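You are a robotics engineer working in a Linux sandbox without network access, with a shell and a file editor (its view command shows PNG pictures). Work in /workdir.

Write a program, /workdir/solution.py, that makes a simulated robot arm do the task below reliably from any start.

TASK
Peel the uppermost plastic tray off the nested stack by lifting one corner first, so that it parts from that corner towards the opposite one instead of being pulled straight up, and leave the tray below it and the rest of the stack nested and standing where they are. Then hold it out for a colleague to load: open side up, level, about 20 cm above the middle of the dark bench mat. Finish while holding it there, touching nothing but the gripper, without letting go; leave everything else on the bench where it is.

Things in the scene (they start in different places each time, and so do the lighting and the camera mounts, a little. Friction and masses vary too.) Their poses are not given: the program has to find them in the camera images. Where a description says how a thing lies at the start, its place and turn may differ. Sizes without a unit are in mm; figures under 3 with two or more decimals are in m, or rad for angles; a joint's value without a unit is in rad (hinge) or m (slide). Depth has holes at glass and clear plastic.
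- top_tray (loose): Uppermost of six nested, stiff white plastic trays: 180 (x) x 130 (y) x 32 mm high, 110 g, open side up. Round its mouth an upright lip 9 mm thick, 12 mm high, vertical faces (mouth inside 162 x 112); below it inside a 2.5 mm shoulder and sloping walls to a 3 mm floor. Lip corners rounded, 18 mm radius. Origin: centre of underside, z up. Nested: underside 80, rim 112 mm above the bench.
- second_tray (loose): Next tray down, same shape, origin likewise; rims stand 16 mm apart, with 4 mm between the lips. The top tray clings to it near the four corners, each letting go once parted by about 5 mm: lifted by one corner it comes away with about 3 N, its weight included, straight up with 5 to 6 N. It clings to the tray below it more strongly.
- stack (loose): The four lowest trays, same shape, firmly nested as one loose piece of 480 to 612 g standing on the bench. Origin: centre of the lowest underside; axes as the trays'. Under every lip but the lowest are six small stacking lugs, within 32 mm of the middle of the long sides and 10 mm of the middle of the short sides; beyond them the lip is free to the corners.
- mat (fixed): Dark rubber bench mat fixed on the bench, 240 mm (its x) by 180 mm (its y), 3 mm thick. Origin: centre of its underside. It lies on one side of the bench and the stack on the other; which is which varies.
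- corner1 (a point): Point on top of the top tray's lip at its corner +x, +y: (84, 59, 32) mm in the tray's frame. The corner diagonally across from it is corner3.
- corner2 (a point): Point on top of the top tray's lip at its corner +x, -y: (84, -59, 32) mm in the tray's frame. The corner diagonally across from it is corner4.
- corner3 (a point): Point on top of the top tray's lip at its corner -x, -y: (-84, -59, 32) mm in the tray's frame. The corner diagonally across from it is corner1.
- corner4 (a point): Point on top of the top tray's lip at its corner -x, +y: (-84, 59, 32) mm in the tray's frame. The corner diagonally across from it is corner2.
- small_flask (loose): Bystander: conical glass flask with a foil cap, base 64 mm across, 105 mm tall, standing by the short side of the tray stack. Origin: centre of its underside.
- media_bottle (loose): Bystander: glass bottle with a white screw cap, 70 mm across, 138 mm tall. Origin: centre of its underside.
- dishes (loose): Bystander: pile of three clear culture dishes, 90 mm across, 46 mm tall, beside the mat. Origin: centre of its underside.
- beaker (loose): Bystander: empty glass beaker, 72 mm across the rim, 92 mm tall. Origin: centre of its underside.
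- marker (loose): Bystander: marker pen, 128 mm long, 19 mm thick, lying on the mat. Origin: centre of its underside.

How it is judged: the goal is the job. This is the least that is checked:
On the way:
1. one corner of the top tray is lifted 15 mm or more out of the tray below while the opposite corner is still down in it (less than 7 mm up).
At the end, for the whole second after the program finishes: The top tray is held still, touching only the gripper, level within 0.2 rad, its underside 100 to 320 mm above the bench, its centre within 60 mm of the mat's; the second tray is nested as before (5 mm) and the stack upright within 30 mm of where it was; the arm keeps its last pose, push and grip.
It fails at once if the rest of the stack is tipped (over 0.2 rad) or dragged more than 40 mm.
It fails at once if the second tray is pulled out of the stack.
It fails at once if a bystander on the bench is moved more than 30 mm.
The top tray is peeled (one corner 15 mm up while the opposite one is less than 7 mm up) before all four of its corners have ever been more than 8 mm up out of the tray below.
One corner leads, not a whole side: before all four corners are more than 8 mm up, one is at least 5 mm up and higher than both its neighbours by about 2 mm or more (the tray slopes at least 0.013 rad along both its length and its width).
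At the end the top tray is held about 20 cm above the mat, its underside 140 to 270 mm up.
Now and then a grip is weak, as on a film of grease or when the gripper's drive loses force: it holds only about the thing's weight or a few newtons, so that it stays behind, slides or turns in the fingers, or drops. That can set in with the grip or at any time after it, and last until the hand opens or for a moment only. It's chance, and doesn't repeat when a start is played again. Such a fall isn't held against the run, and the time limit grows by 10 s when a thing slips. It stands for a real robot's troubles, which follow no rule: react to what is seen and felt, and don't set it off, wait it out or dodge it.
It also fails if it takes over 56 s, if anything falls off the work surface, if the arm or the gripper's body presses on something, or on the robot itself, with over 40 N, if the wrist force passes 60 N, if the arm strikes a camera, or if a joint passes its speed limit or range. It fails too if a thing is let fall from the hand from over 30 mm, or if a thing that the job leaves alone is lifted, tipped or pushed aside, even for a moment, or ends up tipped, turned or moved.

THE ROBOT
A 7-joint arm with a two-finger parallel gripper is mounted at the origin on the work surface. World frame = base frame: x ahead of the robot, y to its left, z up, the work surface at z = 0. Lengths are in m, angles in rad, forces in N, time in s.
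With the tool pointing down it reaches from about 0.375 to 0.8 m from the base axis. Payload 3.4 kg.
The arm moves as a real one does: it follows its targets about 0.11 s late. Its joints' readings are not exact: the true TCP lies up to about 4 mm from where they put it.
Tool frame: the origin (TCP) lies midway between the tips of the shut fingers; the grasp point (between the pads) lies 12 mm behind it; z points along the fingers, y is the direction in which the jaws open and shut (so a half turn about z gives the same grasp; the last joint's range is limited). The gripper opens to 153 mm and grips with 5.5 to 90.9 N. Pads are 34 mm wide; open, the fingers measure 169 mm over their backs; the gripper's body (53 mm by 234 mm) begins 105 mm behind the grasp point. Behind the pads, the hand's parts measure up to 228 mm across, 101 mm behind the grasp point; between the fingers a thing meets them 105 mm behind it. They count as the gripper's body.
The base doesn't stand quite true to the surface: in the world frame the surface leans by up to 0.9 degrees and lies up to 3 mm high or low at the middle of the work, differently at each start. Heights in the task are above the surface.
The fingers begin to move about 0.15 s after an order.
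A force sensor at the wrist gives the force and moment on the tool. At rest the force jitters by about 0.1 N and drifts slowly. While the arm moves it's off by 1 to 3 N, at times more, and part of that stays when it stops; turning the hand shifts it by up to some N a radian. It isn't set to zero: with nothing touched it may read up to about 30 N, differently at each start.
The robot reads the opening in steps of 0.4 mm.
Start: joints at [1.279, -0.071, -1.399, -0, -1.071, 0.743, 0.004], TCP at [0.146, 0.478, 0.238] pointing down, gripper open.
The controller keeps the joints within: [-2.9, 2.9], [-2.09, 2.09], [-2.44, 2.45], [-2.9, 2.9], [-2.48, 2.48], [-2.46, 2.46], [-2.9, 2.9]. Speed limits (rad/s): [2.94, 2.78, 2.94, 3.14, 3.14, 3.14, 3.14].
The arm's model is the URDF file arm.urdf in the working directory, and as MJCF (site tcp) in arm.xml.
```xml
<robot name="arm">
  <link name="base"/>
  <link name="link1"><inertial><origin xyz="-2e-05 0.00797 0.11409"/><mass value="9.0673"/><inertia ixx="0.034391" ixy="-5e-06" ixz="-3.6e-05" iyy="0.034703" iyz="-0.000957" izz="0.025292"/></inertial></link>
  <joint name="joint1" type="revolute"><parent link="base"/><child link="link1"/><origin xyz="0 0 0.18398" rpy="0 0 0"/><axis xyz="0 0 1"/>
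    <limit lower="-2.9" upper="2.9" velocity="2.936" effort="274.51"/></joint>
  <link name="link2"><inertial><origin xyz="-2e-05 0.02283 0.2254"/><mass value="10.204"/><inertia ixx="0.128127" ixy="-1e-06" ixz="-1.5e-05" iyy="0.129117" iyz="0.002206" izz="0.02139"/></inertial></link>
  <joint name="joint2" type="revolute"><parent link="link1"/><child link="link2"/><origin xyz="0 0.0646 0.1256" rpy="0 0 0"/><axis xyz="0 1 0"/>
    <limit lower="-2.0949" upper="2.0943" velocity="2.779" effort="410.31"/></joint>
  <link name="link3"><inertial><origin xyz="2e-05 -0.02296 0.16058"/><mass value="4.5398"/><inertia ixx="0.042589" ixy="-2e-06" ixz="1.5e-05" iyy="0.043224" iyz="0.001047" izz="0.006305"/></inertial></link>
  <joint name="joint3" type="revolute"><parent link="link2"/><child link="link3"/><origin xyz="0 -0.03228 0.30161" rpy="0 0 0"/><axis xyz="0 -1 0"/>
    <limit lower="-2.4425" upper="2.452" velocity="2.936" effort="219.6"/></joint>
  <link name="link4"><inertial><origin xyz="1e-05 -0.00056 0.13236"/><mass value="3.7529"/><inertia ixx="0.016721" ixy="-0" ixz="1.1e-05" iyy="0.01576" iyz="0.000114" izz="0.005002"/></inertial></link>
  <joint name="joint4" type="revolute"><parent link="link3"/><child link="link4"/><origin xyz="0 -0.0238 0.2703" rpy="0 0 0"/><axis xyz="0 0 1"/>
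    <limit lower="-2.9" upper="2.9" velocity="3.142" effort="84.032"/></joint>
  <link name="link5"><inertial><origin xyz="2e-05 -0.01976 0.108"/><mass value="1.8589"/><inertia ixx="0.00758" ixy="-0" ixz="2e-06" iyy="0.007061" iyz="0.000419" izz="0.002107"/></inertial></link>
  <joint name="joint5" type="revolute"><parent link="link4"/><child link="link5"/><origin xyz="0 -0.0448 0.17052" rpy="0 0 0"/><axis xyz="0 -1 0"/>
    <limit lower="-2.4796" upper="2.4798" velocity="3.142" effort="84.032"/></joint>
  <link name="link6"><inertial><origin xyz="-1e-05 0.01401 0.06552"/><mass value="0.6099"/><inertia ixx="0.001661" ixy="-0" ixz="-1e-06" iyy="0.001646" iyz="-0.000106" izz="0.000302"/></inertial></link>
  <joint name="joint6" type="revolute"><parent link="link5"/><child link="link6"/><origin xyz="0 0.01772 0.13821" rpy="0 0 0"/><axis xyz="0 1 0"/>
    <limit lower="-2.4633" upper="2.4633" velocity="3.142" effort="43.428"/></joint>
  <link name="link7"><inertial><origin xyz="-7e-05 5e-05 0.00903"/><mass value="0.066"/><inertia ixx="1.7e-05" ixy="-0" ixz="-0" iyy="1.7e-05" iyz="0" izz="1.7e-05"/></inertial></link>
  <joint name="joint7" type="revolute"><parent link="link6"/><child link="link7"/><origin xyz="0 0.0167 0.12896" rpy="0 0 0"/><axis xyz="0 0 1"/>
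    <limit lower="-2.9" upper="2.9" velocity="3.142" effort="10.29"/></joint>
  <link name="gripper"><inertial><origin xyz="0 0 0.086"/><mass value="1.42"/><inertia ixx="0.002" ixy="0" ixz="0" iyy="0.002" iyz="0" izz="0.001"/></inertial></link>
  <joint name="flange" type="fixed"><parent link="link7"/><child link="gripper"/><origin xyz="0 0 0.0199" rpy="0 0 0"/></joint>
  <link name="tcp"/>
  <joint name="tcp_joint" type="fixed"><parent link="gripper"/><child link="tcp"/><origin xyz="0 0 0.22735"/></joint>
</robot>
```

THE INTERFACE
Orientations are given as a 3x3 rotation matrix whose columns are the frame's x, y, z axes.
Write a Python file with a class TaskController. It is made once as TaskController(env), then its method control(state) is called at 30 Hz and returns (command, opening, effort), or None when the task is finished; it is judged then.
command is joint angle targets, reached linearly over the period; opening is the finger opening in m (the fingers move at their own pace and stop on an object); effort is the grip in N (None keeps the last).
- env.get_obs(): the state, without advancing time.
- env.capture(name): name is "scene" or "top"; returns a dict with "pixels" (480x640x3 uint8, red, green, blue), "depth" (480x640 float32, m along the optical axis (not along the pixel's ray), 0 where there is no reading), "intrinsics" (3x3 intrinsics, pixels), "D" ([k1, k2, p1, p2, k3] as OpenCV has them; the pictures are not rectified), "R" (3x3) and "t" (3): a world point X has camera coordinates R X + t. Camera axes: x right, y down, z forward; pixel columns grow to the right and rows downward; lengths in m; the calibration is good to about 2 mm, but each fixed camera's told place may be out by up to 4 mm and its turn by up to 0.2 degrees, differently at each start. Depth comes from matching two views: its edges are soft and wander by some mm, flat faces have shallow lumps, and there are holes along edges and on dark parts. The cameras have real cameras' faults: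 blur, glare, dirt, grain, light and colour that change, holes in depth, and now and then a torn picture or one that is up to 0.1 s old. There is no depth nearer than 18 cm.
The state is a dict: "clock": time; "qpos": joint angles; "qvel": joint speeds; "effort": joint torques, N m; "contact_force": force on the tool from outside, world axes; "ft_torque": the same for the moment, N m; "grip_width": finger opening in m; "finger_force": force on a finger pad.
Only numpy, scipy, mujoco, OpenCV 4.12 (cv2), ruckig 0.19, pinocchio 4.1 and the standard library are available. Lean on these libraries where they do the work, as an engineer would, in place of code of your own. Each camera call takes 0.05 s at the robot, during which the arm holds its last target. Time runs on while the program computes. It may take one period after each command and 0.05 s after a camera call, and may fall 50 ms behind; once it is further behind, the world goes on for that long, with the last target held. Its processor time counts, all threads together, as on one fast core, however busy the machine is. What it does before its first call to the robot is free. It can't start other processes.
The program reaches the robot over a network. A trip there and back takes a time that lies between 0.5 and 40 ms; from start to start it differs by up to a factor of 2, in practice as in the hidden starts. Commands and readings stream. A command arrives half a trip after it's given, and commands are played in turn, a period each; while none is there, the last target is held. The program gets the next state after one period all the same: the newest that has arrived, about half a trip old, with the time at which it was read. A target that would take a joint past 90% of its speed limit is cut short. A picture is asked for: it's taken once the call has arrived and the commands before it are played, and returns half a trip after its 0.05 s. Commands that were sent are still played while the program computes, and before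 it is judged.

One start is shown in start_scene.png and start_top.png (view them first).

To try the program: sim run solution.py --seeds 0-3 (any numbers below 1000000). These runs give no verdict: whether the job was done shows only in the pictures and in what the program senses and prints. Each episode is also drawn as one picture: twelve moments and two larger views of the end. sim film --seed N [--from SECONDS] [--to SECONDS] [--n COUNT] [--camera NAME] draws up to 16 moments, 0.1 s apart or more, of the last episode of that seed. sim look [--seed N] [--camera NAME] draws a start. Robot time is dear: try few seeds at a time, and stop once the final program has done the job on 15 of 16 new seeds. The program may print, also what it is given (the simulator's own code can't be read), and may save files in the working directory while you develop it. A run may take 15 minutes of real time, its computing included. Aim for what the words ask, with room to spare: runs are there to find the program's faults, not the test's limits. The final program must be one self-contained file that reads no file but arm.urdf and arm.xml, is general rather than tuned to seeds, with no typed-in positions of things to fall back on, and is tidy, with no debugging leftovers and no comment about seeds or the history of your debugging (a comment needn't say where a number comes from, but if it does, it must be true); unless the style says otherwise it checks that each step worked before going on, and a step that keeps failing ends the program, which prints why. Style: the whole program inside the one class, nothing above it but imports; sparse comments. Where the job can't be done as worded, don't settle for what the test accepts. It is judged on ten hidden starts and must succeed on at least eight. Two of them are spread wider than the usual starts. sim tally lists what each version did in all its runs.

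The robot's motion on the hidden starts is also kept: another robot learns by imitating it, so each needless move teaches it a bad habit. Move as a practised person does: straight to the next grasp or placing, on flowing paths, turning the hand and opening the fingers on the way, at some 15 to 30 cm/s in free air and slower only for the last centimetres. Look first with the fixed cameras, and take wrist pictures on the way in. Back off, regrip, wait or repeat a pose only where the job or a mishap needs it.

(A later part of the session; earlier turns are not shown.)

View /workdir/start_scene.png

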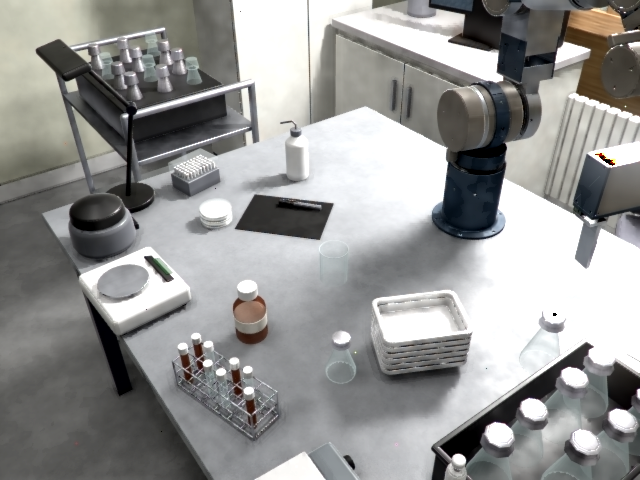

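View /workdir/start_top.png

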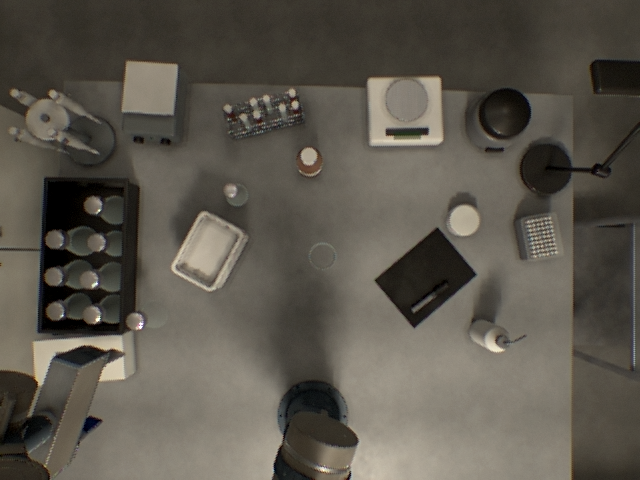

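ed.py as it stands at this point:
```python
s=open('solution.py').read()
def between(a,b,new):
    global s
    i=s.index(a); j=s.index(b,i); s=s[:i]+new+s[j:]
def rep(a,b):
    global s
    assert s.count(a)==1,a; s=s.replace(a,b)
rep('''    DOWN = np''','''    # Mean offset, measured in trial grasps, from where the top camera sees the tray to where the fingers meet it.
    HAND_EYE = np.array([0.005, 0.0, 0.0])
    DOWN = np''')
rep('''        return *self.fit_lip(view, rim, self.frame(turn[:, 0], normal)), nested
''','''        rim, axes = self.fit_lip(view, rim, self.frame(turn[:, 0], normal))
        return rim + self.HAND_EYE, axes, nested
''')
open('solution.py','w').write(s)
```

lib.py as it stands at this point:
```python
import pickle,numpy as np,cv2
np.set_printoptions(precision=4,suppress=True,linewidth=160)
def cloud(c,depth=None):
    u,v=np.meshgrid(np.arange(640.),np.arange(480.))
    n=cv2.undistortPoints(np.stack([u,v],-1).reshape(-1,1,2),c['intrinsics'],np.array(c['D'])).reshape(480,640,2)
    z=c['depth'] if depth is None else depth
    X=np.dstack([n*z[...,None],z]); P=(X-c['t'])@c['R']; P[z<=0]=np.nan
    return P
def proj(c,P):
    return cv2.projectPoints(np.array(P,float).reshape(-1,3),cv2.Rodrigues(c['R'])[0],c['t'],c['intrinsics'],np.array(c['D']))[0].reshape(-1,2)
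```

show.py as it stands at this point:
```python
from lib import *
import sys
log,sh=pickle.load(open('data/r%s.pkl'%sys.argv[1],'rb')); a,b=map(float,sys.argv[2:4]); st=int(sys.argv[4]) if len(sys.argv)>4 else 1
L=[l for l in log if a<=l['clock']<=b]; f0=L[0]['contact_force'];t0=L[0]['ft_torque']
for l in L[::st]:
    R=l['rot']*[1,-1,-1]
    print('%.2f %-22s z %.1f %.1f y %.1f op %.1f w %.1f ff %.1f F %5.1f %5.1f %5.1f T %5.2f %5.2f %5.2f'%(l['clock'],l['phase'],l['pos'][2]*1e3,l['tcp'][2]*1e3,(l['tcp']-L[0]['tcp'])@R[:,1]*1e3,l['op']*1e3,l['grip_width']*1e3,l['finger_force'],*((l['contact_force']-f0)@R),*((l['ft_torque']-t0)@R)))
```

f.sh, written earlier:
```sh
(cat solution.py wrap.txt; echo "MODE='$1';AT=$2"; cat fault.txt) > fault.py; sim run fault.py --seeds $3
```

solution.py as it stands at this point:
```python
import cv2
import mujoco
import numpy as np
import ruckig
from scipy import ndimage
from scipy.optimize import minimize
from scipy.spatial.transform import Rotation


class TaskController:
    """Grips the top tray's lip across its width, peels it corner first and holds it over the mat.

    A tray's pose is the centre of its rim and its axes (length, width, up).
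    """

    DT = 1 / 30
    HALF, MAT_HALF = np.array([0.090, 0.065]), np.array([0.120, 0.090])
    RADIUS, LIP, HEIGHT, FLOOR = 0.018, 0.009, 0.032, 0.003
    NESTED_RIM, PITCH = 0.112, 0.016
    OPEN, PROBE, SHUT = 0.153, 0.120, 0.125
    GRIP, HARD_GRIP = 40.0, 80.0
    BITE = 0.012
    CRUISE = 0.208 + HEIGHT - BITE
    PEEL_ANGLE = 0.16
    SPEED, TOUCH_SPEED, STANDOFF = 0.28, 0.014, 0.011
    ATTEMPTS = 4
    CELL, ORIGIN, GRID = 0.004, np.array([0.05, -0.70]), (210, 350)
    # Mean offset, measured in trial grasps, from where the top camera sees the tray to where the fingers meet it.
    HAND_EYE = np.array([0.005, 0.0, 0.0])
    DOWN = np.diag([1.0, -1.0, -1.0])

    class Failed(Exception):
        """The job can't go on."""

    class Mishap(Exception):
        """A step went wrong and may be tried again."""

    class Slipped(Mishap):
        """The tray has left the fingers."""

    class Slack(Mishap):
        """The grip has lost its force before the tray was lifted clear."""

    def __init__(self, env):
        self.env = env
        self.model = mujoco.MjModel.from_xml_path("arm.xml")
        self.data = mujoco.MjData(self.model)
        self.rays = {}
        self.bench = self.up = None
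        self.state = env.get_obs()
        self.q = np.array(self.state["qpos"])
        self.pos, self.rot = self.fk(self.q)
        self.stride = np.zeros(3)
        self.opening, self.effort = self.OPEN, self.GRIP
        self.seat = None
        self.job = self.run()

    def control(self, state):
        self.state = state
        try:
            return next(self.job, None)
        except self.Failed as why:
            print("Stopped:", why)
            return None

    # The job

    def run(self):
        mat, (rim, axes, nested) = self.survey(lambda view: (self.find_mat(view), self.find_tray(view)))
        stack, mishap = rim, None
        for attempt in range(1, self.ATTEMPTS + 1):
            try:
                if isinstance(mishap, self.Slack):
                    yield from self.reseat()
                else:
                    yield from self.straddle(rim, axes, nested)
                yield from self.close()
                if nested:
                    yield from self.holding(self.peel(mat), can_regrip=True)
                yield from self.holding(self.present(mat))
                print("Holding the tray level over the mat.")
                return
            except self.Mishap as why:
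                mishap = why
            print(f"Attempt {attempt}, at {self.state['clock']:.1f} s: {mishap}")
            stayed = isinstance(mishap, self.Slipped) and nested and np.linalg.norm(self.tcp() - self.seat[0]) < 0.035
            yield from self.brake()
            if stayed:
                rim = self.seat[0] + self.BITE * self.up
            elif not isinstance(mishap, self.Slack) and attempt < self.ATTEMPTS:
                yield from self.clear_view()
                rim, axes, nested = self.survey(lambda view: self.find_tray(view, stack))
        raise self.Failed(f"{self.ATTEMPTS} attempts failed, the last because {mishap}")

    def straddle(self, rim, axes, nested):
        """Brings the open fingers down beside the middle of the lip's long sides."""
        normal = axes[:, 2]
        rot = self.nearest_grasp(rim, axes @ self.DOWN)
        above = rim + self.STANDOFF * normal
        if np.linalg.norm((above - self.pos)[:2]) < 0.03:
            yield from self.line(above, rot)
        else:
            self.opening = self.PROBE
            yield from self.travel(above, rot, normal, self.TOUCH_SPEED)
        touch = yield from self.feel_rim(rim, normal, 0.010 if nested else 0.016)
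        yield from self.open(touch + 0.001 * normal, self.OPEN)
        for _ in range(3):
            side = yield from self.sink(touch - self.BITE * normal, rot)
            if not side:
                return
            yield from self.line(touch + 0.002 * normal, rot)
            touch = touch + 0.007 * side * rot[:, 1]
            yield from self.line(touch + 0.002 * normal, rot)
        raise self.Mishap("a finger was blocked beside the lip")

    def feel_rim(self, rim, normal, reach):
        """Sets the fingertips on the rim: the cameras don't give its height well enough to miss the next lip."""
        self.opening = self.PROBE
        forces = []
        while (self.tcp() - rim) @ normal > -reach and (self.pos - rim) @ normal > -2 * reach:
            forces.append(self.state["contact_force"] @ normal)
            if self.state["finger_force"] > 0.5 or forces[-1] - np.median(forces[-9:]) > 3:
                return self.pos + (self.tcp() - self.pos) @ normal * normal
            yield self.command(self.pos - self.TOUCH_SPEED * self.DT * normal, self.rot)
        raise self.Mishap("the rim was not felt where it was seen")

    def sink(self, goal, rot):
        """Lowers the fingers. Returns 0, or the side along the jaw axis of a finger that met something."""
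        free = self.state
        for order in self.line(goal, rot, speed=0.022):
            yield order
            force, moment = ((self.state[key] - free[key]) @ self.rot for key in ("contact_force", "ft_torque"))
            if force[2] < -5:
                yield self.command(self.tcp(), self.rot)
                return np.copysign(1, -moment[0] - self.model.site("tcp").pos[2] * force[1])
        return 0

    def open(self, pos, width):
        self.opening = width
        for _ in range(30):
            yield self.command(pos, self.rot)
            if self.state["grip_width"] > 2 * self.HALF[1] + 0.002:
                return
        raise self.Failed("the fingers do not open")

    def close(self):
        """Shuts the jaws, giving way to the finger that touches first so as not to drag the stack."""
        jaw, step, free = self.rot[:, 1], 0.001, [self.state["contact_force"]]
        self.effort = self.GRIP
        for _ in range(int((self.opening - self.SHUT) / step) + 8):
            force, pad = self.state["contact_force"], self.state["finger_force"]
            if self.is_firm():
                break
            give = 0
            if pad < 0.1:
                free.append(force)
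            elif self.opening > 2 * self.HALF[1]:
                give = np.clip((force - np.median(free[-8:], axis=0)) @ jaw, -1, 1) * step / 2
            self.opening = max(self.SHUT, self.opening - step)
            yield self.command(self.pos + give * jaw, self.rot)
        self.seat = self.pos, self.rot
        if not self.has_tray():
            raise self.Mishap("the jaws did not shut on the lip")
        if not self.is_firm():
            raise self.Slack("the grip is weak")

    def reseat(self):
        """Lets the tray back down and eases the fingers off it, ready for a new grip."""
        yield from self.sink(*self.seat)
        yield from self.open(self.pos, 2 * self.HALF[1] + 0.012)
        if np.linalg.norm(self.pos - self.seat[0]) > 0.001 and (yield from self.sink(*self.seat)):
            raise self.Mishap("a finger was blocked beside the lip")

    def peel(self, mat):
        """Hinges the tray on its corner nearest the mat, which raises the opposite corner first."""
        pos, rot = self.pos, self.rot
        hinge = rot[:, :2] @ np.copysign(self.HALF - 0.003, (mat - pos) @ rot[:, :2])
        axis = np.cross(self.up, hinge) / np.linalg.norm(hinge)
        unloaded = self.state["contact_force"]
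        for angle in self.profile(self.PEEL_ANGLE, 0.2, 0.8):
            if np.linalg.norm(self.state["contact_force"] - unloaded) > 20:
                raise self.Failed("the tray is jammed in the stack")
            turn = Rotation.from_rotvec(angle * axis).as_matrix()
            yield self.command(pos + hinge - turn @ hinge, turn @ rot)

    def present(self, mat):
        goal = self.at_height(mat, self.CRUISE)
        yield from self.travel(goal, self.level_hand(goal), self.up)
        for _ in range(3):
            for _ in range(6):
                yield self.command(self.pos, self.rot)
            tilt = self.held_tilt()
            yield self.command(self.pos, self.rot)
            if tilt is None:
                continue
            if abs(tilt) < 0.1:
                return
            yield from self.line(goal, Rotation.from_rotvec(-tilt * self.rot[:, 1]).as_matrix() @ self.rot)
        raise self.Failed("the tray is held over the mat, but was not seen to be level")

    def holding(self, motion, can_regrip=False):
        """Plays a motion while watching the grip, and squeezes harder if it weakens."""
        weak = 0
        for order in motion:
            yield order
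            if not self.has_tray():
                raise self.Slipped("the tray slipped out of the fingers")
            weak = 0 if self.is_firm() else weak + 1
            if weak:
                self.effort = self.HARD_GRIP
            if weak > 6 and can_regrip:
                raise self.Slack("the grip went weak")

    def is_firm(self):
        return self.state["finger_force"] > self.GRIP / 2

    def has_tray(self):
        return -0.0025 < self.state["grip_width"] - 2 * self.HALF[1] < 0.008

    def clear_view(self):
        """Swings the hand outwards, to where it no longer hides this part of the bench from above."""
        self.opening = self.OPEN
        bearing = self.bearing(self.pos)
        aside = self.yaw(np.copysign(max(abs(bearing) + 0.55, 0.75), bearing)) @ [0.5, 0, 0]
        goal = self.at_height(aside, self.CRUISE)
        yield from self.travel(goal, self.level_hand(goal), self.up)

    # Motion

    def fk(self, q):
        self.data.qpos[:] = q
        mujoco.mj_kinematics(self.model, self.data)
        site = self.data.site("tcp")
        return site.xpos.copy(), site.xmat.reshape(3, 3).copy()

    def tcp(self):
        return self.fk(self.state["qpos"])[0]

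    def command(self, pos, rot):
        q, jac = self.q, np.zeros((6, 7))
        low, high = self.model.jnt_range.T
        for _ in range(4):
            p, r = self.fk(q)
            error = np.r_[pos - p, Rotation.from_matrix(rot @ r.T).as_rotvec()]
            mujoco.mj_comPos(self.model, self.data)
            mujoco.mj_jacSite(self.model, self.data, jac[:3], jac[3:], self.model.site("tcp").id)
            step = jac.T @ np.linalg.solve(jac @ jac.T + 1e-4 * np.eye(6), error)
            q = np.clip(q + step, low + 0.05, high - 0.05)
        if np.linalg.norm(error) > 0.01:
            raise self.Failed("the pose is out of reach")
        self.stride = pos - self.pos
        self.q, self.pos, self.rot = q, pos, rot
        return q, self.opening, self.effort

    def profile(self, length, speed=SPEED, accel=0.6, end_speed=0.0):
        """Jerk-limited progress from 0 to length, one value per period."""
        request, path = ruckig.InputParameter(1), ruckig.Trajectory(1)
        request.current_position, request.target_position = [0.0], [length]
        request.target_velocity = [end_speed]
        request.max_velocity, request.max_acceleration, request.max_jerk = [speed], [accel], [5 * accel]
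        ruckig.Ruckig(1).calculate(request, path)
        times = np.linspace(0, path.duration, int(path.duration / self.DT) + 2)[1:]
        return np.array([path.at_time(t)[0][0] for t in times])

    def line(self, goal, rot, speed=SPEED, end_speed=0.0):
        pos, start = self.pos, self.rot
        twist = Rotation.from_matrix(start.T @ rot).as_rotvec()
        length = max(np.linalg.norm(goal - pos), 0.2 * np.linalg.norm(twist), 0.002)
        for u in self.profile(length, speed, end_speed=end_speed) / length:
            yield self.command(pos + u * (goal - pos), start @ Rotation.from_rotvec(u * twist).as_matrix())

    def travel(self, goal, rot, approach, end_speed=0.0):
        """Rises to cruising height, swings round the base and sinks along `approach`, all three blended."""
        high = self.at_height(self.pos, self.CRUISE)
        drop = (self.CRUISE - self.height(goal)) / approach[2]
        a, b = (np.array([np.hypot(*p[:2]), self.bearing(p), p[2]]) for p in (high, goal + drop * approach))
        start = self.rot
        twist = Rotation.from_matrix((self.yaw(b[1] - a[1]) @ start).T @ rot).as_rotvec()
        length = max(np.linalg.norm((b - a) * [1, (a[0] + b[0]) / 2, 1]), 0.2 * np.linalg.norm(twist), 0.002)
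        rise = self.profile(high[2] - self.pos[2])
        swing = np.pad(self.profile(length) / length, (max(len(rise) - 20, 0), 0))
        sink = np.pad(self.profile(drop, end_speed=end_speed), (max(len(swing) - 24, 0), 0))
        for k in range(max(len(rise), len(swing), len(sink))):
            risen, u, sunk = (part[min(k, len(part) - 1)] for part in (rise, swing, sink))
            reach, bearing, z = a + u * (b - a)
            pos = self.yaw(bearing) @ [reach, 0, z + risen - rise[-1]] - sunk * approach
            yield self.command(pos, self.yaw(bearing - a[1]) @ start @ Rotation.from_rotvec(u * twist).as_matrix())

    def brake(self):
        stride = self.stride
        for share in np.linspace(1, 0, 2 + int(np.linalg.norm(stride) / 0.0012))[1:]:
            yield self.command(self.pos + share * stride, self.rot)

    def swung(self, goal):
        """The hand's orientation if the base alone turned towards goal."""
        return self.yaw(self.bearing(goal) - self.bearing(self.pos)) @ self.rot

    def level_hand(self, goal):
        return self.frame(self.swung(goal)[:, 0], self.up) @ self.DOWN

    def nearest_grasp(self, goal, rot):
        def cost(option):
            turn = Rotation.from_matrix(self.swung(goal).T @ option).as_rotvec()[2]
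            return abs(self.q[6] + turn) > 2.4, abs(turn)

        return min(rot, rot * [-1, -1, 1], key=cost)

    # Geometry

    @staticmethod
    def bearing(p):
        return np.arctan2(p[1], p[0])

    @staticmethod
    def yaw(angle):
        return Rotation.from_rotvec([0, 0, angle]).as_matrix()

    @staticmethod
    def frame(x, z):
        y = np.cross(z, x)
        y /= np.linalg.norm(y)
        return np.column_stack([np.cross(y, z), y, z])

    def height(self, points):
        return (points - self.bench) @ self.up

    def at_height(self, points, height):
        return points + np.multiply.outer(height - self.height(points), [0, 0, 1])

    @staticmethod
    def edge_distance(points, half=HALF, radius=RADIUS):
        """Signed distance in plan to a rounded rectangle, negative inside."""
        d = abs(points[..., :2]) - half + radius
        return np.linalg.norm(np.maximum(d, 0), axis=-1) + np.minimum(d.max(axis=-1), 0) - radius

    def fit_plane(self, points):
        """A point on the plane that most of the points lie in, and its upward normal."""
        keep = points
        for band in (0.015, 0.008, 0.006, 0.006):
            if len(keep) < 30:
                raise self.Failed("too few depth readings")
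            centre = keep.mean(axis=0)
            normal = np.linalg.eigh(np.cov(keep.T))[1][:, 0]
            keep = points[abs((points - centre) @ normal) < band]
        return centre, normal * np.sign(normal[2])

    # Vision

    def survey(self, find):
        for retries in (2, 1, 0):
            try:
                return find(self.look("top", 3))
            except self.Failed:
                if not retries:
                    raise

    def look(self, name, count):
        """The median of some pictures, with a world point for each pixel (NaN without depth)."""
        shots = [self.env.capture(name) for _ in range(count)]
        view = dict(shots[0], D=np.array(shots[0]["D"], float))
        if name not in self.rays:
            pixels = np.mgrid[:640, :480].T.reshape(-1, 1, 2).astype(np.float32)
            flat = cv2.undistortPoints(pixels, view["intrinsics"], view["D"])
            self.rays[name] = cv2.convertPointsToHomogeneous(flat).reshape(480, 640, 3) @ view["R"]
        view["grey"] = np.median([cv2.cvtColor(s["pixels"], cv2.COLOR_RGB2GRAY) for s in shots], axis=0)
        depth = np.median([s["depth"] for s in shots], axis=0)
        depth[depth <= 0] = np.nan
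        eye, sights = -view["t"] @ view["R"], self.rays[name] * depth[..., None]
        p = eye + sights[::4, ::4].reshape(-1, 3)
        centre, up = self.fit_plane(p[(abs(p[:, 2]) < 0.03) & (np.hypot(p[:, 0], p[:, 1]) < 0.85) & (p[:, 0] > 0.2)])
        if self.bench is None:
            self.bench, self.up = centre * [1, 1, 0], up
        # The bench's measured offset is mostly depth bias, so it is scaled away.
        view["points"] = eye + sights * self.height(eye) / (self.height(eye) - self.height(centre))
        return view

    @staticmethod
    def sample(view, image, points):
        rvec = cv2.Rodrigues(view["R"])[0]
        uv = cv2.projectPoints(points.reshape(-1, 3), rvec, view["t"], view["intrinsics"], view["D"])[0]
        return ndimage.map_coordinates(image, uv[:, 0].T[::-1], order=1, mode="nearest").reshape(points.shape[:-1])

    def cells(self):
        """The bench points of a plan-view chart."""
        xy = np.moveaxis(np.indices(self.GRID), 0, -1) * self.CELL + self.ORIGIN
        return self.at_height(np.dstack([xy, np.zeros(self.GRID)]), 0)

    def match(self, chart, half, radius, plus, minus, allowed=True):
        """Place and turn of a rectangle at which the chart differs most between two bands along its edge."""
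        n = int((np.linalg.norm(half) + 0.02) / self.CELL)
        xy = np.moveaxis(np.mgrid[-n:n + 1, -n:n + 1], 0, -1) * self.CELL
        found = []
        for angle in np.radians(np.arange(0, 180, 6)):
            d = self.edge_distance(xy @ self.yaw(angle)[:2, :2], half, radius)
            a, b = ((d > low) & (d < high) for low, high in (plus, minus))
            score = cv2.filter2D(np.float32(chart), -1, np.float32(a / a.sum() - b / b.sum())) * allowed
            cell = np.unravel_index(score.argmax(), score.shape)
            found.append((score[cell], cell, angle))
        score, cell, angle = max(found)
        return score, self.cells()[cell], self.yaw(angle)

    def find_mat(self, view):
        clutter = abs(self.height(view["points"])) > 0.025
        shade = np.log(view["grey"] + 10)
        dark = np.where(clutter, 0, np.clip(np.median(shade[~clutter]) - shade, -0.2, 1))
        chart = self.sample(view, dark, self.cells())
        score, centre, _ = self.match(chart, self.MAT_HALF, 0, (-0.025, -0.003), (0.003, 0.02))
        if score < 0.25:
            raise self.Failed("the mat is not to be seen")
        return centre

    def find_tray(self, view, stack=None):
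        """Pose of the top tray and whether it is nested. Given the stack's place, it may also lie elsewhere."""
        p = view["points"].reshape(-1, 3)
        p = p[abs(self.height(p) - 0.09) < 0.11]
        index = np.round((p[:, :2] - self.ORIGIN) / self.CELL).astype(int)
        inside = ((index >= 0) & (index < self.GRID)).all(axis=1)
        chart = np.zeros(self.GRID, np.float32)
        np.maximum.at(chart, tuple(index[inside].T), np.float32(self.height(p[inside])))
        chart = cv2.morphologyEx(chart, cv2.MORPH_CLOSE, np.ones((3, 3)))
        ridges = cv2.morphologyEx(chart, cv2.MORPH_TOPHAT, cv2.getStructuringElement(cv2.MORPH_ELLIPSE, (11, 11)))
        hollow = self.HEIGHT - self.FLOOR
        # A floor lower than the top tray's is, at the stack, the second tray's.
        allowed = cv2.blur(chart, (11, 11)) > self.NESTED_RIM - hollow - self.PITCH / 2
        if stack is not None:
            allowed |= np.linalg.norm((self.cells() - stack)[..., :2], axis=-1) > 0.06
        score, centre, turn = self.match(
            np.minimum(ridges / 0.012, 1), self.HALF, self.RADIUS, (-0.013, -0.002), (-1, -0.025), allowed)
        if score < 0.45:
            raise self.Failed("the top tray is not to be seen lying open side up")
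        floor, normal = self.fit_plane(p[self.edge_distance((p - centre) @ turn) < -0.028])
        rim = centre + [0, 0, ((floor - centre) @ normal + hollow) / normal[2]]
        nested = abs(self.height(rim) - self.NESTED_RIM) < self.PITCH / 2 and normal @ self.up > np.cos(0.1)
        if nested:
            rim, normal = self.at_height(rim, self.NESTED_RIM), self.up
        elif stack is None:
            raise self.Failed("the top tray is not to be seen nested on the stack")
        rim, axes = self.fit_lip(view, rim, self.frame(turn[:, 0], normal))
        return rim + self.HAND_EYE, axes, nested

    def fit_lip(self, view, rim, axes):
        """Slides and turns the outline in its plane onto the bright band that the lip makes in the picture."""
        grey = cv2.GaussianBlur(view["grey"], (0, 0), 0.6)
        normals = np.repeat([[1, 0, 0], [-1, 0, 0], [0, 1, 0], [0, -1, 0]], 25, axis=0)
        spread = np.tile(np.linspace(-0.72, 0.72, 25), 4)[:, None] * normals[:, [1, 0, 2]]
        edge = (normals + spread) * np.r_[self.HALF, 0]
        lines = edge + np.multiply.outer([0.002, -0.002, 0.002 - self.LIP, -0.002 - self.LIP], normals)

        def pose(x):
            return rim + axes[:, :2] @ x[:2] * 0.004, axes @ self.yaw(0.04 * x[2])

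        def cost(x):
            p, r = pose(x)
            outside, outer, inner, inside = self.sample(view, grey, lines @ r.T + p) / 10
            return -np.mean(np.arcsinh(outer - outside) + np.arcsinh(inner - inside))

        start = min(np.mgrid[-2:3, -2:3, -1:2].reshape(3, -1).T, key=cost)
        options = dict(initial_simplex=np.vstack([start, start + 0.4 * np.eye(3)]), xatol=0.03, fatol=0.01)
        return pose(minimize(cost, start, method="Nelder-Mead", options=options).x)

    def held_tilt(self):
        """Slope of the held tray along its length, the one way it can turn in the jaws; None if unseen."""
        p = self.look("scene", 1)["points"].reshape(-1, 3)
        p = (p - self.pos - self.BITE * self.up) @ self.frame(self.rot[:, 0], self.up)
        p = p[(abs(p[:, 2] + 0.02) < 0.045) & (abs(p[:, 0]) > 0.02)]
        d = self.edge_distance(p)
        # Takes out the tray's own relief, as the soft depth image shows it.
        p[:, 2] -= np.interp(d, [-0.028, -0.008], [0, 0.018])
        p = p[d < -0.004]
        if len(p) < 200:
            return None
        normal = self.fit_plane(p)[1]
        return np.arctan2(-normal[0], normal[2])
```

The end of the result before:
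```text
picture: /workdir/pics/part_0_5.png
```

```bash
cd /workdir; cat edlib.py - > ed.py <<'E'
rep('''    OPEN, PROBE, SHUT = 0.153, 0.120, 0.125
    GRIP, HARD_GRIP = 40.0, 80.0
''','''    OPEN, PROBE, SHUT, GRIP = 0.153, 0.122, 0.125, 40.0
''')
rep("self.opening, self.effort = self.OPEN, self.GRIP","self.opening = self.OPEN")
rep("        self.seat = None\n","        self.seat = None\n        self.felt_rim = np.inf\n")
rep("        self.effort = self.GRIP\n","")
rep('''            if weak:
                self.effort = self.HARD_GRIP
''','')
rep("watching the grip, and squeezes harder if it weakens.","watching the grip.")
rep("self.opening, self.effort","self.opening, self.GRIP")
rep('''from above."""
        self.opening = self.OPEN
''','''from above."""
        if self.state["finger_force"] > 2:
            self.opening = min(self.OPEN, self.state["grip_width"] + 0.006)
''')
rep('''        for _ in range(3):
            side = yield from self.sink(touch - self.BITE * normal, rot)
''','''        depth = self.BITE
        if nested:
            # A tray that has fallen back sits high; the fingers may still go as low as before.
            self.felt_rim = min(self.felt_rim, self.height(touch))
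            depth += self.height(touch) - self.felt_rim
        for _ in range(3):
            side = yield from self.sink(touch - depth * normal, rot)
''')
rep('''< self.PITCH / 2 and normal @ self.up > np.cos(0.1)
        if nested:
            rim, normal = self.at_height(rim, self.NESTED_RIM), self.up
''','''< 0.012 and normal @ self.up > np.cos(0.1)
        if nested:
            normal = self.up
''')
open('solution.py','w').write(s)
E
python ed.py; cat > ik.py <<'E'
from lib import *
from solution import TaskController as T
st=pickle.load(open('data/s0.pkl','rb'))['st']
class E:
    def get_obs(s): return st
rng=np.random.default_rng(0);V=[];Q=[]
for i in range(60):
    c=T(E());c.bench=np.zeros(3);c.up=np.array([0,0,1.]);sg=rng.choice([-1,1])
    a=c.yaw(sg*rng.uniform(.1,1))@[rng.choice([.37,.55,.78]),0,rng.choice([.02,.1])];m=c.yaw(-sg*rng.uniform(.1,1))@[rng.choice([.36,.55,.76]),0,c.CRUISE]
    try:
        q=[o[0] for o in c.travel(a,c.nearest_grasp(a,c.yaw(rng.uniform(0,3.14))@c.DOWN),c.up)]+[o[0] for o in c.peel(m)]+[o[0] for o in c.travel(m,c.level_hand(m),c.up)]
        V.append(abs(np.diff(q,axis=0)).max(0)*30);Q+=q
    except T.Failed as e: print(a,m,e)
print(np.max(V,0),np.min(Q,0),np.max(Q,0))
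E
python ik.py; bash f.sh drop 2.7 8; bash f.sh drop 3.6 14; bash f.sh drop 2.9 0; bash f.sh off 0 10
```

```text
[0.6485 0.7859 0.8687 0.2466 0.4384 0.5604 1.384 ] [-0.9557 -0.6105 -2.1976 -0.1628 -1.2924  0.244  -1.7113] [ 1.2787  0.9445 -0.3074  0.1622 -0.5338  1.4086  1.6707]
seed 8: stopped at 15.05 s: the force at the wrist passed 60 N (15.05 s, 0.54 s of it while the program computed)
  peaks (forces smoothed over 0.04 s; joint_speed as a share of its limit): {'wrist_N': 66.65, 'joint_speed': 0.27}
  printed:
    Attempt 1, at 10.4 s: the tray slipped out of the fingers
seed 8 drawn, picture: /workdir/pics/film_32_8.png
1 run
seed 14: ran (20.53 s, 0.47 s of it while the program computed)
  peaks (forces smoothed over 0.04 s; joint_speed as a share of its limit): {'wrist_N': 10.78, 'joint_speed': 0.41}
  printed:
    Attempt 1, at 10.2 s: the tray slipped out of the fingers
    Holding the tray level over the mat.
    14474643 match 0.91 [ 0.47  -0.204]; match 0.84 [0.546 0.22 ]; tray [0.55  0.218 0.11 ] n [-0.007  0.006  1.   ] True; touch 2.2; off 2.6 gave 0.0; match 0.88 [ 0.414 -0.156]; tray [ 0.417 -0.157  0.046] n [-0.231  0.131  0.964] False; touch 2.1; off 2.6 gave 0.0; tilt -0.033 minff 0.0
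seed 14 drawn, picture: /workdir/pics/film_33_14.png
1 run
seed 0: ran (23.98 s, 0.55 s of it while the program computed)
  peaks (forces smoothed over 0.04 s; joint_speed as a share of its limit): {'wrist_N': 17.58, 'joint_speed': 0.18}
  printed:
    Attempt 1, at 11.3 s: the tray slipped out of the fingers
    Holding the tray level over the mat.
    14505618 match 0.58 [0.438 0.208]; match 0.88 [ 0.47 -0.34]; tray [ 0.471 -0.342  0.109] n [ 0.001 -0.01   1.   ] True; touch 3.5; off 2.0 gave 0.0; match 0.92 [0.574 0.024]; tray [0.579 0.026 0.031] n [0.001 0.001 1.   ] False; touch 4.0; off 11.4 gave 2.4; tilt 0.05 minff 0.0
seed 0 drawn, picture: /workdir/pics/film_34_0.png
1 run
seed 10: ran (23.88 s, 0.48 s of it while the program computed)
  peaks (forces smoothed over 0.04 s; joint_speed as a share of its limit): {'wrist_N': 20.87, 'joint_speed': 0.17}
  printed:
    Attempt 1, at 9.9 s: a finger was blocked beside the lip
    Holding the tray level over the mat.
    14537223 match 0.76 [0.434 0.216]; match 0.86 [ 0.574 -0.224]; tray [ 0.577 -0.223  0.11 ] n [ 0.012 -0.008  1.   ] True; touch -9.7; match 0.86 [ 0.582 -0.256]; tray [ 0.584 -0.258  0.109] n [ 0.012 -0.008  1.   ] True; touch 3.0; off 0.1 gave 0.0; tilt -0.054 minff 40.0
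seed 10 drawn, picture: /workdir/pics/film_35_10.png
1 run
```

View /workdir/pics/film_32_8.png

View /workdir/pics/film_34_0.png

```bash
cd /workdir; sim tally | tail -5; python show.py 14537223 5.0 10 3
```

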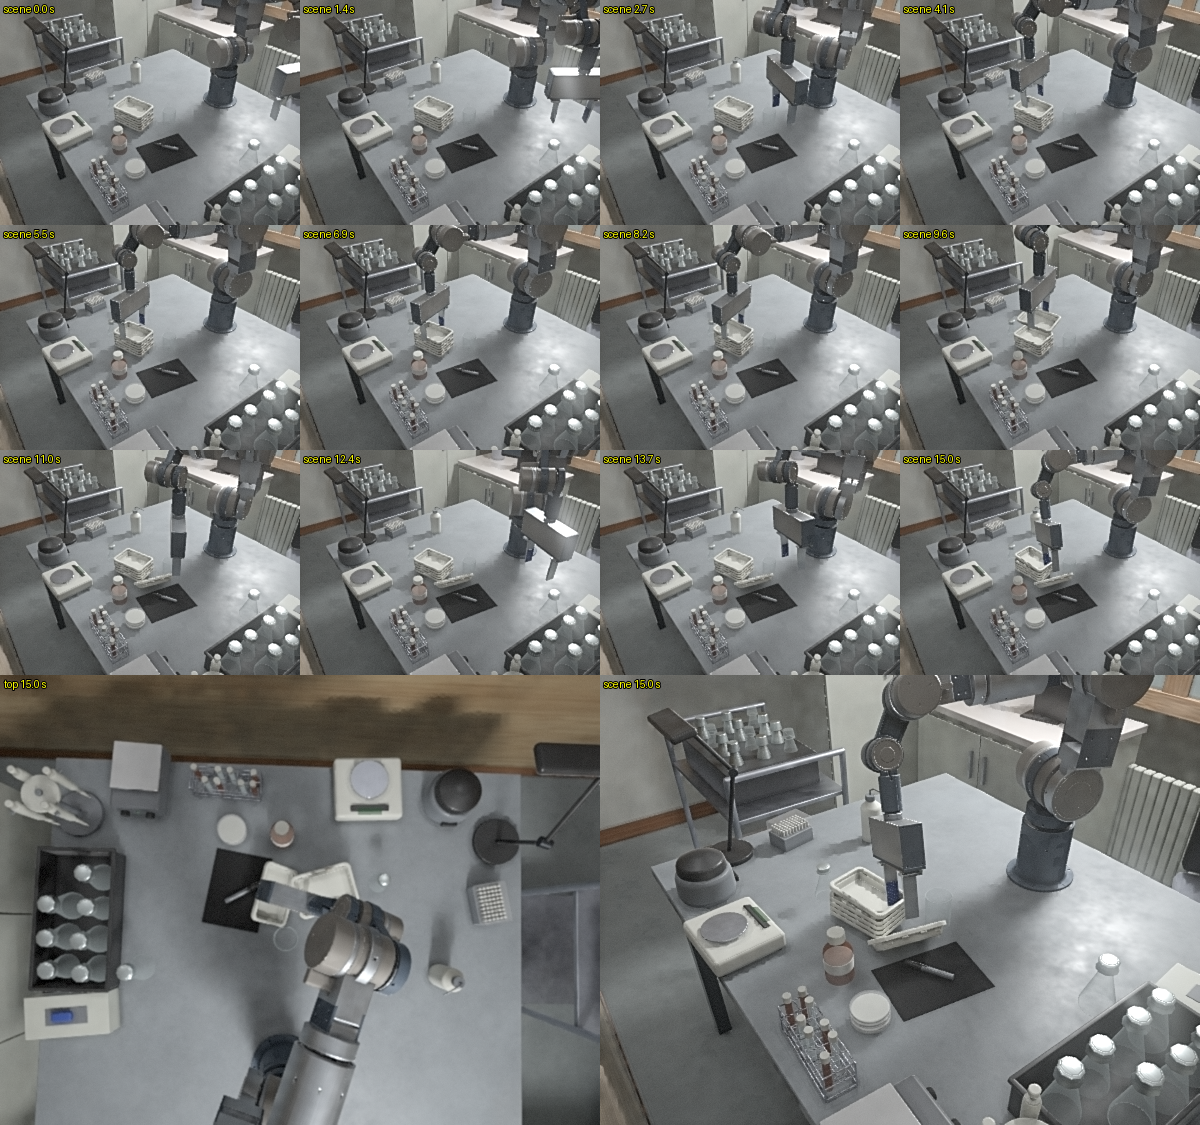

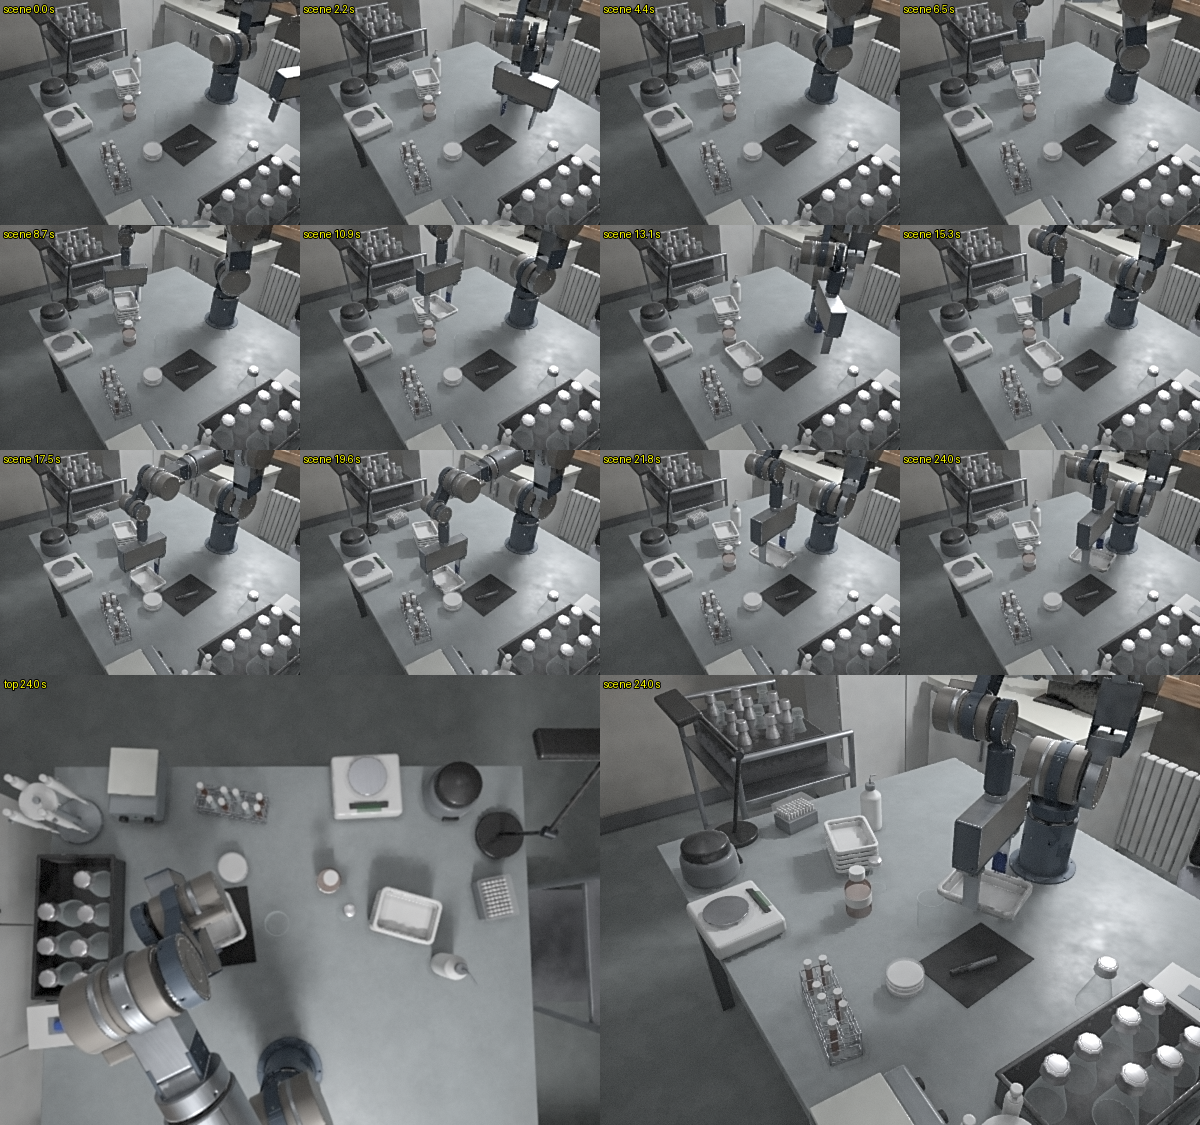

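```text
version 10, fault.py: 1 runs, on seeds 8; peak wrist force 67 N, highest fall 157 mm, largest shift of a thing to be left alone 16 mm
version 11, fault.py: 1 runs, on seeds 14; peak wrist force 11 N, highest fall 143 mm, largest shift of a thing to be left alone 25 mm
version 12, fault.py: 1 runs, on seeds 0; peak wrist force 18 N, highest fall 45 mm, largest shift of a thing to be left alone 24 mm
version 13, fault.py: 1 runs, on seeds 10; peak wrist force 21 N, highest fall 0 mm, largest shift of a thing to be left alone 34 mm
The program as it stands hasn't run.
5.00 straddle/feel_rim      z 116.7 120.2 y 0.0 op 122.0 w 121.9 ff 0.0 F   0.0   0.0   0.0 T  0.00  0.00  0.00
5.10 straddle/feel_rim      z 115.3 118.0 y -0.3 op 122.0 w 121.9 ff 0.0 F  -0.2   0.4  -0.9 T -0.00  0.00  0.02
5.20 straddle/feel_rim      z 113.9 116.1 y -0.5 op 122.0 w 121.9 ff 0.0 F   0.0  -0.4  -0.6 T -0.01  0.02  0.00
5.30 straddle/feel_rim      z 112.5 114.7 y -0.3 op 122.0 w 121.9 ff 0.0 F  -0.5   0.7  -0.2 T  0.01  0.00  0.01
5.40 straddle/feel_rim      z 111.1 113.3 y -0.2 op 122.0 w 121.9 ff 0.0 F  -1.0   0.3  -0.5 T -0.00  0.00  0.01
5.50 straddle/feel_rim      z 109.7 111.9 y -0.1 op 122.0 w 121.9 ff 0.0 F  -0.9   0.0  -0.5 T -0.00  0.00  0.01
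5.60 straddle/feel_rim      z 108.3 110.5 y -0.0 op 122.0 w 121.9 ff 0.0 F  -0.5  -0.2   0.1 T -0.00  0.02  0.02
5.70 straddle/feel_rim      z 106.9 109.0 y -0.0 op 122.0 w 121.9 ff 0.0 F  -0.3   0.1  -0.2 T -0.00  0.00  0.01
5.80 straddle/feel_rim      z 105.5 107.6 y -0.1 op 122.0 w 121.9 ff 0.0 F  -0.0   0.3  -0.4 T -0.00  0.02  0.00
5.90 straddle/feel_rim      z 104.1 106.2 y 0.0 op 122.0 w 121.9 ff 0.0 F  -0.4  -0.4  -0.4 T  0.01  0.00  0.02
6.00 straddle/feel_rim      z 102.7 104.8 y 0.0 op 122.0 w 121.9 ff 0.0 F  -0.4  -0.4  -0.1 T -0.00 -0.01  0.01
6.10 straddle/feel_rim      z 101.3 103.4 y -0.0 op 122.0 w 121.9 ff 0.0 F   0.1   0.3  -0.3 T  0.01  0.01  0.01
6.20 straddle/feel_rim      z 99.9 102.0 y -0.0 op 122.0 w 121.9 ff 0.0 F   0.0   0.5  -0.5 T -0.00  0.01  0.02
6.30 straddle/open          z 101.6 100.6 y 0.0 op 153.0 w 121.9 ff 3.8 F   0.8  -0.9   6.6 T  0.28 -0.22 -0.05
6.40 straddle/open          z 101.6 100.5 y 0.2 op 153.0 w 121.9 ff 5.5 F   2.2  -3.0  10.5 T  0.05 -0.63 -0.17
6.50 straddle/open          z 101.6 100.8 y 0.3 op 153.0 w 124.7 ff 2.3 F  -0.9  -3.1   1.0 T -0.86  0.09 -0.02
6.60 straddle/sink          z 101.5 100.9 y 0.1 op 153.0 w 142.7 ff 1.9 F  -0.4  -3.0   3.3 T -0.35 -0.01  0.01
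6.70 straddle/sink          z 99.9 100.9 y 0.1 op 153.0 w 151.7 ff 1.7 F  -0.6  -2.1   1.6 T -0.38  0.03  0.01
6.80 straddle/sink          z 97.7 100.9 y 0.1 op 153.0 w 152.9 ff 2.1 F  -0.9  -2.3   2.9 T -0.34  0.10  0.03
6.90 straddle/line          z 100.7 100.5 y 0.3 op 153.0 w 152.9 ff 8.6 F   3.1  -2.3  17.1 T  0.85 -0.79 -0.25
7.00 straddle/line          z 101.4 100.5 y 0.7 op 153.0 w 152.9 ff 4.2 F   1.5  -3.1   7.5 T -0.11 -0.50 -0.16
7.10 straddle/line          z 102.5 100.9 y 0.7 op 153.0 w 152.9 ff 0.7 F  -0.3  -0.7  -0.4 T -0.17  0.02  0.00
7.20 straddle/line          z 102.6 101.2 y 0.4 op 153.0 w 152.9 ff 0.0 F  -0.4   0.3  -0.8 T -0.01 -0.01 -0.00
7.30 straddle/line          z 102.6 101.8 y 0.3 op 153.0 w 152.9 ff 0.0 F  -0.2   0.4  -0.4 T -0.02  0.01  0.01
7.40 straddle/line          z 102.6 102.4 y 0.4 op 153.0 w 152.9 ff 0.0 F  -0.5  -0.5  -0.0 T -0.02  0.02  0.01
7.50 straddle/line          z 102.6 102.9 y 1.6 op 153.0 w 152.9 ff 0.8 F  -0.6  -2.3  -1.2 T -0.59  0.06  0.02
7.60 straddle/line          z 102.6 102.8 y 4.6 op 153.0 w 152.9 ff 0.8 F  -0.3  -1.3  -0.5 T -0.40 -0.02  0.02
7.70 straddle/sink          z 102.1 102.8 y 6.9 op 153.0 w 152.9 ff 0.9 F  -0.3  -1.0   0.2 T -0.35 -0.04 -0.01
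7.80 straddle/sink          z 100.2 102.7 y 7.1 op 153.0 w 152.9 ff 1.1 F   0.2  -2.0   1.0 T -0.41 -0.17 -0.05
7.90 straddle/sink          z 98.1 102.2 y 7.1 op 153.0 w 152.9 ff 1.5 F   0.1  -2.4   2.6 T -0.43 -0.08 -0.02
8.00 straddle/sink          z 100.5 100.5 y 7.4 op 153.0 w 152.9 ff 9.0 F   2.9  -1.7  17.3 T  0.94 -0.71 -0.23
8.10 straddle/line          z 100.9 100.0 y 8.9 op 153.0 w 152.9 ff 6.9 F   2.7  -2.4  13.4 T  0.52 -0.79 -0.26
8.20 straddle/line          z 102.2 100.6 y 8.5 op 153.0 w 152.9 ff 1.6 F   0.9  -0.6   0.9 T -0.05 -0.27 -0.09
8.30 straddle/line          z 102.6 100.9 y 8.3 op 153.0 w 152.9 ff 0.0 F  -0.6   0.0   0.2 T  0.01  0.03  0.00
8.40 straddle/line          z 102.6 101.2 y 7.7 op 153.0 w 152.9 ff 0.0 F  -0.4   0.0  -0.1 T -0.01  0.01  0.01
8.50 straddle/line          z 102.5 101.7 y 7.6 op 153.0 w 152.9 ff 0.0 F  -0.7   0.4  -0.4 T -0.02  0.01  0.01
8.60 straddle/line          z 102.5 102.5 y 8.1 op 153.0 w 152.9 ff 0.0 F  -0.3  -0.3   0.5 T -0.04  0.02  0.01
8.70 straddle/line          z 102.5 102.9 y 10.2 op 153.0 w 152.9 ff 0.9 F   0.3  -2.1  -0.8 T -0.55 -0.03  0.01
8.80 straddle/sink          z 102.4 102.7 y 13.1 op 153.0 w 152.9 ff 1.0 F   0.3  -0.9  -0.1 T -0.33 -0.03  0.01
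8.90 straddle/sink          z 100.8 102.7 y 14.0 op 153.0 w 152.9 ff 1.2 F   0.1  -2.1   1.6 T -0.36 -0.03  0.01
9.00 straddle/sink          z 98.7 102.5 y 14.0 op 153.0 w 152.9 ff 1.2 F  -0.1  -2.4   2.3 T -0.33  0.02  0.01
9.10 straddle/sink          z 96.6 100.9 y 14.0 op 153.0 w 152.9 ff 1.6 F  -0.3  -2.5   3.1 T -0.42  0.01 -0.00
9.20 straddle/line          z 100.5 99.9 y 15.3 op 153.0 w 152.9 ff 10.6 F   3.5  -1.0  20.2 T  1.42 -0.93 -0.32
9.30 straddle/line          z 101.7 100.5 y 15.2 op 153.0 w 152.9 ff 3.4 F   0.2  -2.6   3.2 T -0.43 -0.13 -0.01
9.40 straddle/line          z 102.5 100.7 y 15.0 op 153.0 w 152.9 ff 0.2 F  -0.7   0.6  -0.3 T  0.04  0.06  0.01
9.50 straddle/line          z 102.5 101.0 y 14.6 op 153.0 w 152.9 ff 0.0 F  -0.2   0.7  -0.6 T  0.01 -0.01  0.01
9.60 straddle/line          z 102.5 101.4 y 14.2 op 153.0 w 152.9 ff 0.0 F  -0.4   0.1  -0.6 T  0.01 -0.02  0.00
9.70 straddle/line          z 102.4 102.1 y 14.7 op 153.0 w 152.9 ff 0.0 F  -0.2  -0.2  -0.7 T -0.02  0.02  0.01
9.80 straddle/line          z 102.4 102.6 y 16.3 op 153.0 w 152.9 ff 0.9 F   0.4  -1.4  -1.8 T -0.62  0.01  0.00
9.90 brake                  z 102.4 102.6 y 19.5 op 153.0 w 152.9 ff 0.8 F  -0.5  -1.5  -0.7 T -0.38 -0.03  0.02
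10.00 clear_view/travel      z 102.9 102.5 y 21.0 op 153.0 w 152.9 ff 1.0 F  -0.0  -1.8   0.2 T -0.36 -0.04  0.02
```

```bash
cd /workdir; cat edlib.py - > ed.py <<'E'
rep("0.010 if nested else 0.016","0.006 if nested else 0.010")
rep("(self.pos - rim) @ normal > -2 * reach","(self.pos - rim) @ normal > -reach - 0.005")
rep("        self.felt_rim = np.inf\n","        self.felt_rim = np.inf\n        self.off_centre = 0.0\n        self.cloud = None\n")
between('    def straddle','    def feel_rim','''    def straddle(self, rim, axes, nested):
        """Brings the open fingers down beside the lip's long sides."""
        normal = axes[:, 2]
        rot = self.nearest_grasp(rim, axes @ self.DOWN)
        self.off_centre = 0.0 if nested else self.free_place(rim, rot)
        spot = rim + self.off_centre * rot[:, 0]
        above = spot + self.STANDOFF * normal
        if np.linalg.norm((above - self.pos)[:2]) < 0.03:
            yield from self.line(above, rot)
        else:
            self.opening = self.PROBE
            yield from self.travel(above, rot, normal, self.TOUCH_SPEED)
        touch = yield from self.feel_rim(spot, normal, 0.006 if nested else 0.010)
        yield from self.open(touch + 0.001 * normal, self.OPEN)
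        depth = self.BITE
        if nested:
            # A tray that has fallen back sits high; the fingers may still go as low as before.
            self.felt_rim = min(self.felt_rim, self.height(touch))
            depth += self.height(touch) - self.felt_rim
        side = yield from self.sink(touch - depth * normal, rot)
        if side:
            yield from self.line(touch + 0.002 * normal, rot)
            touch = touch + 0.009 * side * rot[:, 1]
            yield from self.line(touch + 0.002 * normal, rot)
            if (yield from self.sink(touch - depth * normal, rot)):
                raise self.Mishap("a finger was blocked beside the lip")

    def free_place(self, rim, rot):
        """How far from a fallen tray's middle the fingers and the hand have a clear way down."""
        along, across, behind = ((self.cloud - rim) @ rot * [1, 1, -1]).T
        fingers = (abs(abs(across) - 0.072) < 0.018) & (behind > 0.012)
        body = (abs(across) < 0.123) & (behind > 0.095)
        for shift in (0.0, 0.025, -0.025, 0.05, -0.05):
            gap = abs(along - shift)
            if np.count_nonzero(fingers & (gap < 0.025) | body & (gap < 0.035)) < 3:
                return shift
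        raise self.Failed("the fallen tray lies where the hand has no room to take it")

''')
rep('''        goal = self.at_height(mat, self.CRUISE)
        yield from self.travel(goal, self.level_hand(goal), self.up)
''','''        rot = self.level_hand(mat)
        goal = self.at_height(mat + self.off_centre * rot[:, 0], self.CRUISE)
        yield from self.travel(goal, rot, self.up)
''')
rep("d = self.edge_distance(p)\n","d = self.edge_distance(p + [self.off_centre, 0, 0])\n")
rep("        p = p[abs(self.height(p) - 0.09) < 0.11]","        self.cloud = p = p[abs(self.height(p) - 0.09) < 0.11]")
open('solution.py','w').write(s)
E
python ed.py; sed -i 's/\.0145/.0122/' fault.txt; bash f.sh drop 2.7 8; bash f.sh off 0 12; sim tally | tail -3
```

```text
seed 8: ran (18.8 s, 0.29 s of it while the program computed)
  peaks (forces smoothed over 0.04 s; joint_speed as a share of its limit): {'wrist_N': 18.0, 'joint_speed': 0.18}
  printed:
    Attempt 1, at 7.5 s: the grip went weak
    Attempt 2, at 10.3 s: the tray slipped out of the fingers
    Holding the tray level over the mat.
    14643389 match 0.71 [0.542 0.16 ]; match 0.87 [ 0.546 -0.116]; tray [ 0.548 -0.117  0.111] n [0.005 0.001 1.   ] True; touch 1.7; off 0.1 gave 0.0; off 0.1 gave 0.0; touch 6.1; off 1.4 gave 0.0; tilt -0.016 minff 0.0
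seed 8 drawn, picture: /workdir/pics/film_36_8.png
1 run
seed 12: ran (11.77 s, 0.31 s of it while the program computed)
  peaks (forces smoothed over 0.04 s; joint_speed as a share of its limit): {'wrist_N': 12.15, 'joint_speed': 0.23}
  printed:
    Holding the tray level over the mat.
    14659177 match 1.05 [ 0.47 -0.24]; match 0.89 [0.506 0.336]; tray [0.509 0.336 0.11 ] n [-0.011  0.005  1.   ] True; touch 1.9; off 10.3 gave 6.9; tilt 0.021 minff 28.9
seed 12 drawn, picture: /workdir/pics/film_37_12.png
1 run
version 14, fault.py: 1 runs, on seeds 8; peak wrist force 18 N, highest fall 3 mm, largest shift of a thing to be left alone 0 mm
version 15, fault.py: 1 runs, on seeds 12; peak wrist force 12 N, highest fall 0 mm, largest shift of a thing to be left alone 4 mm
The program as it stands hasn't run.
```

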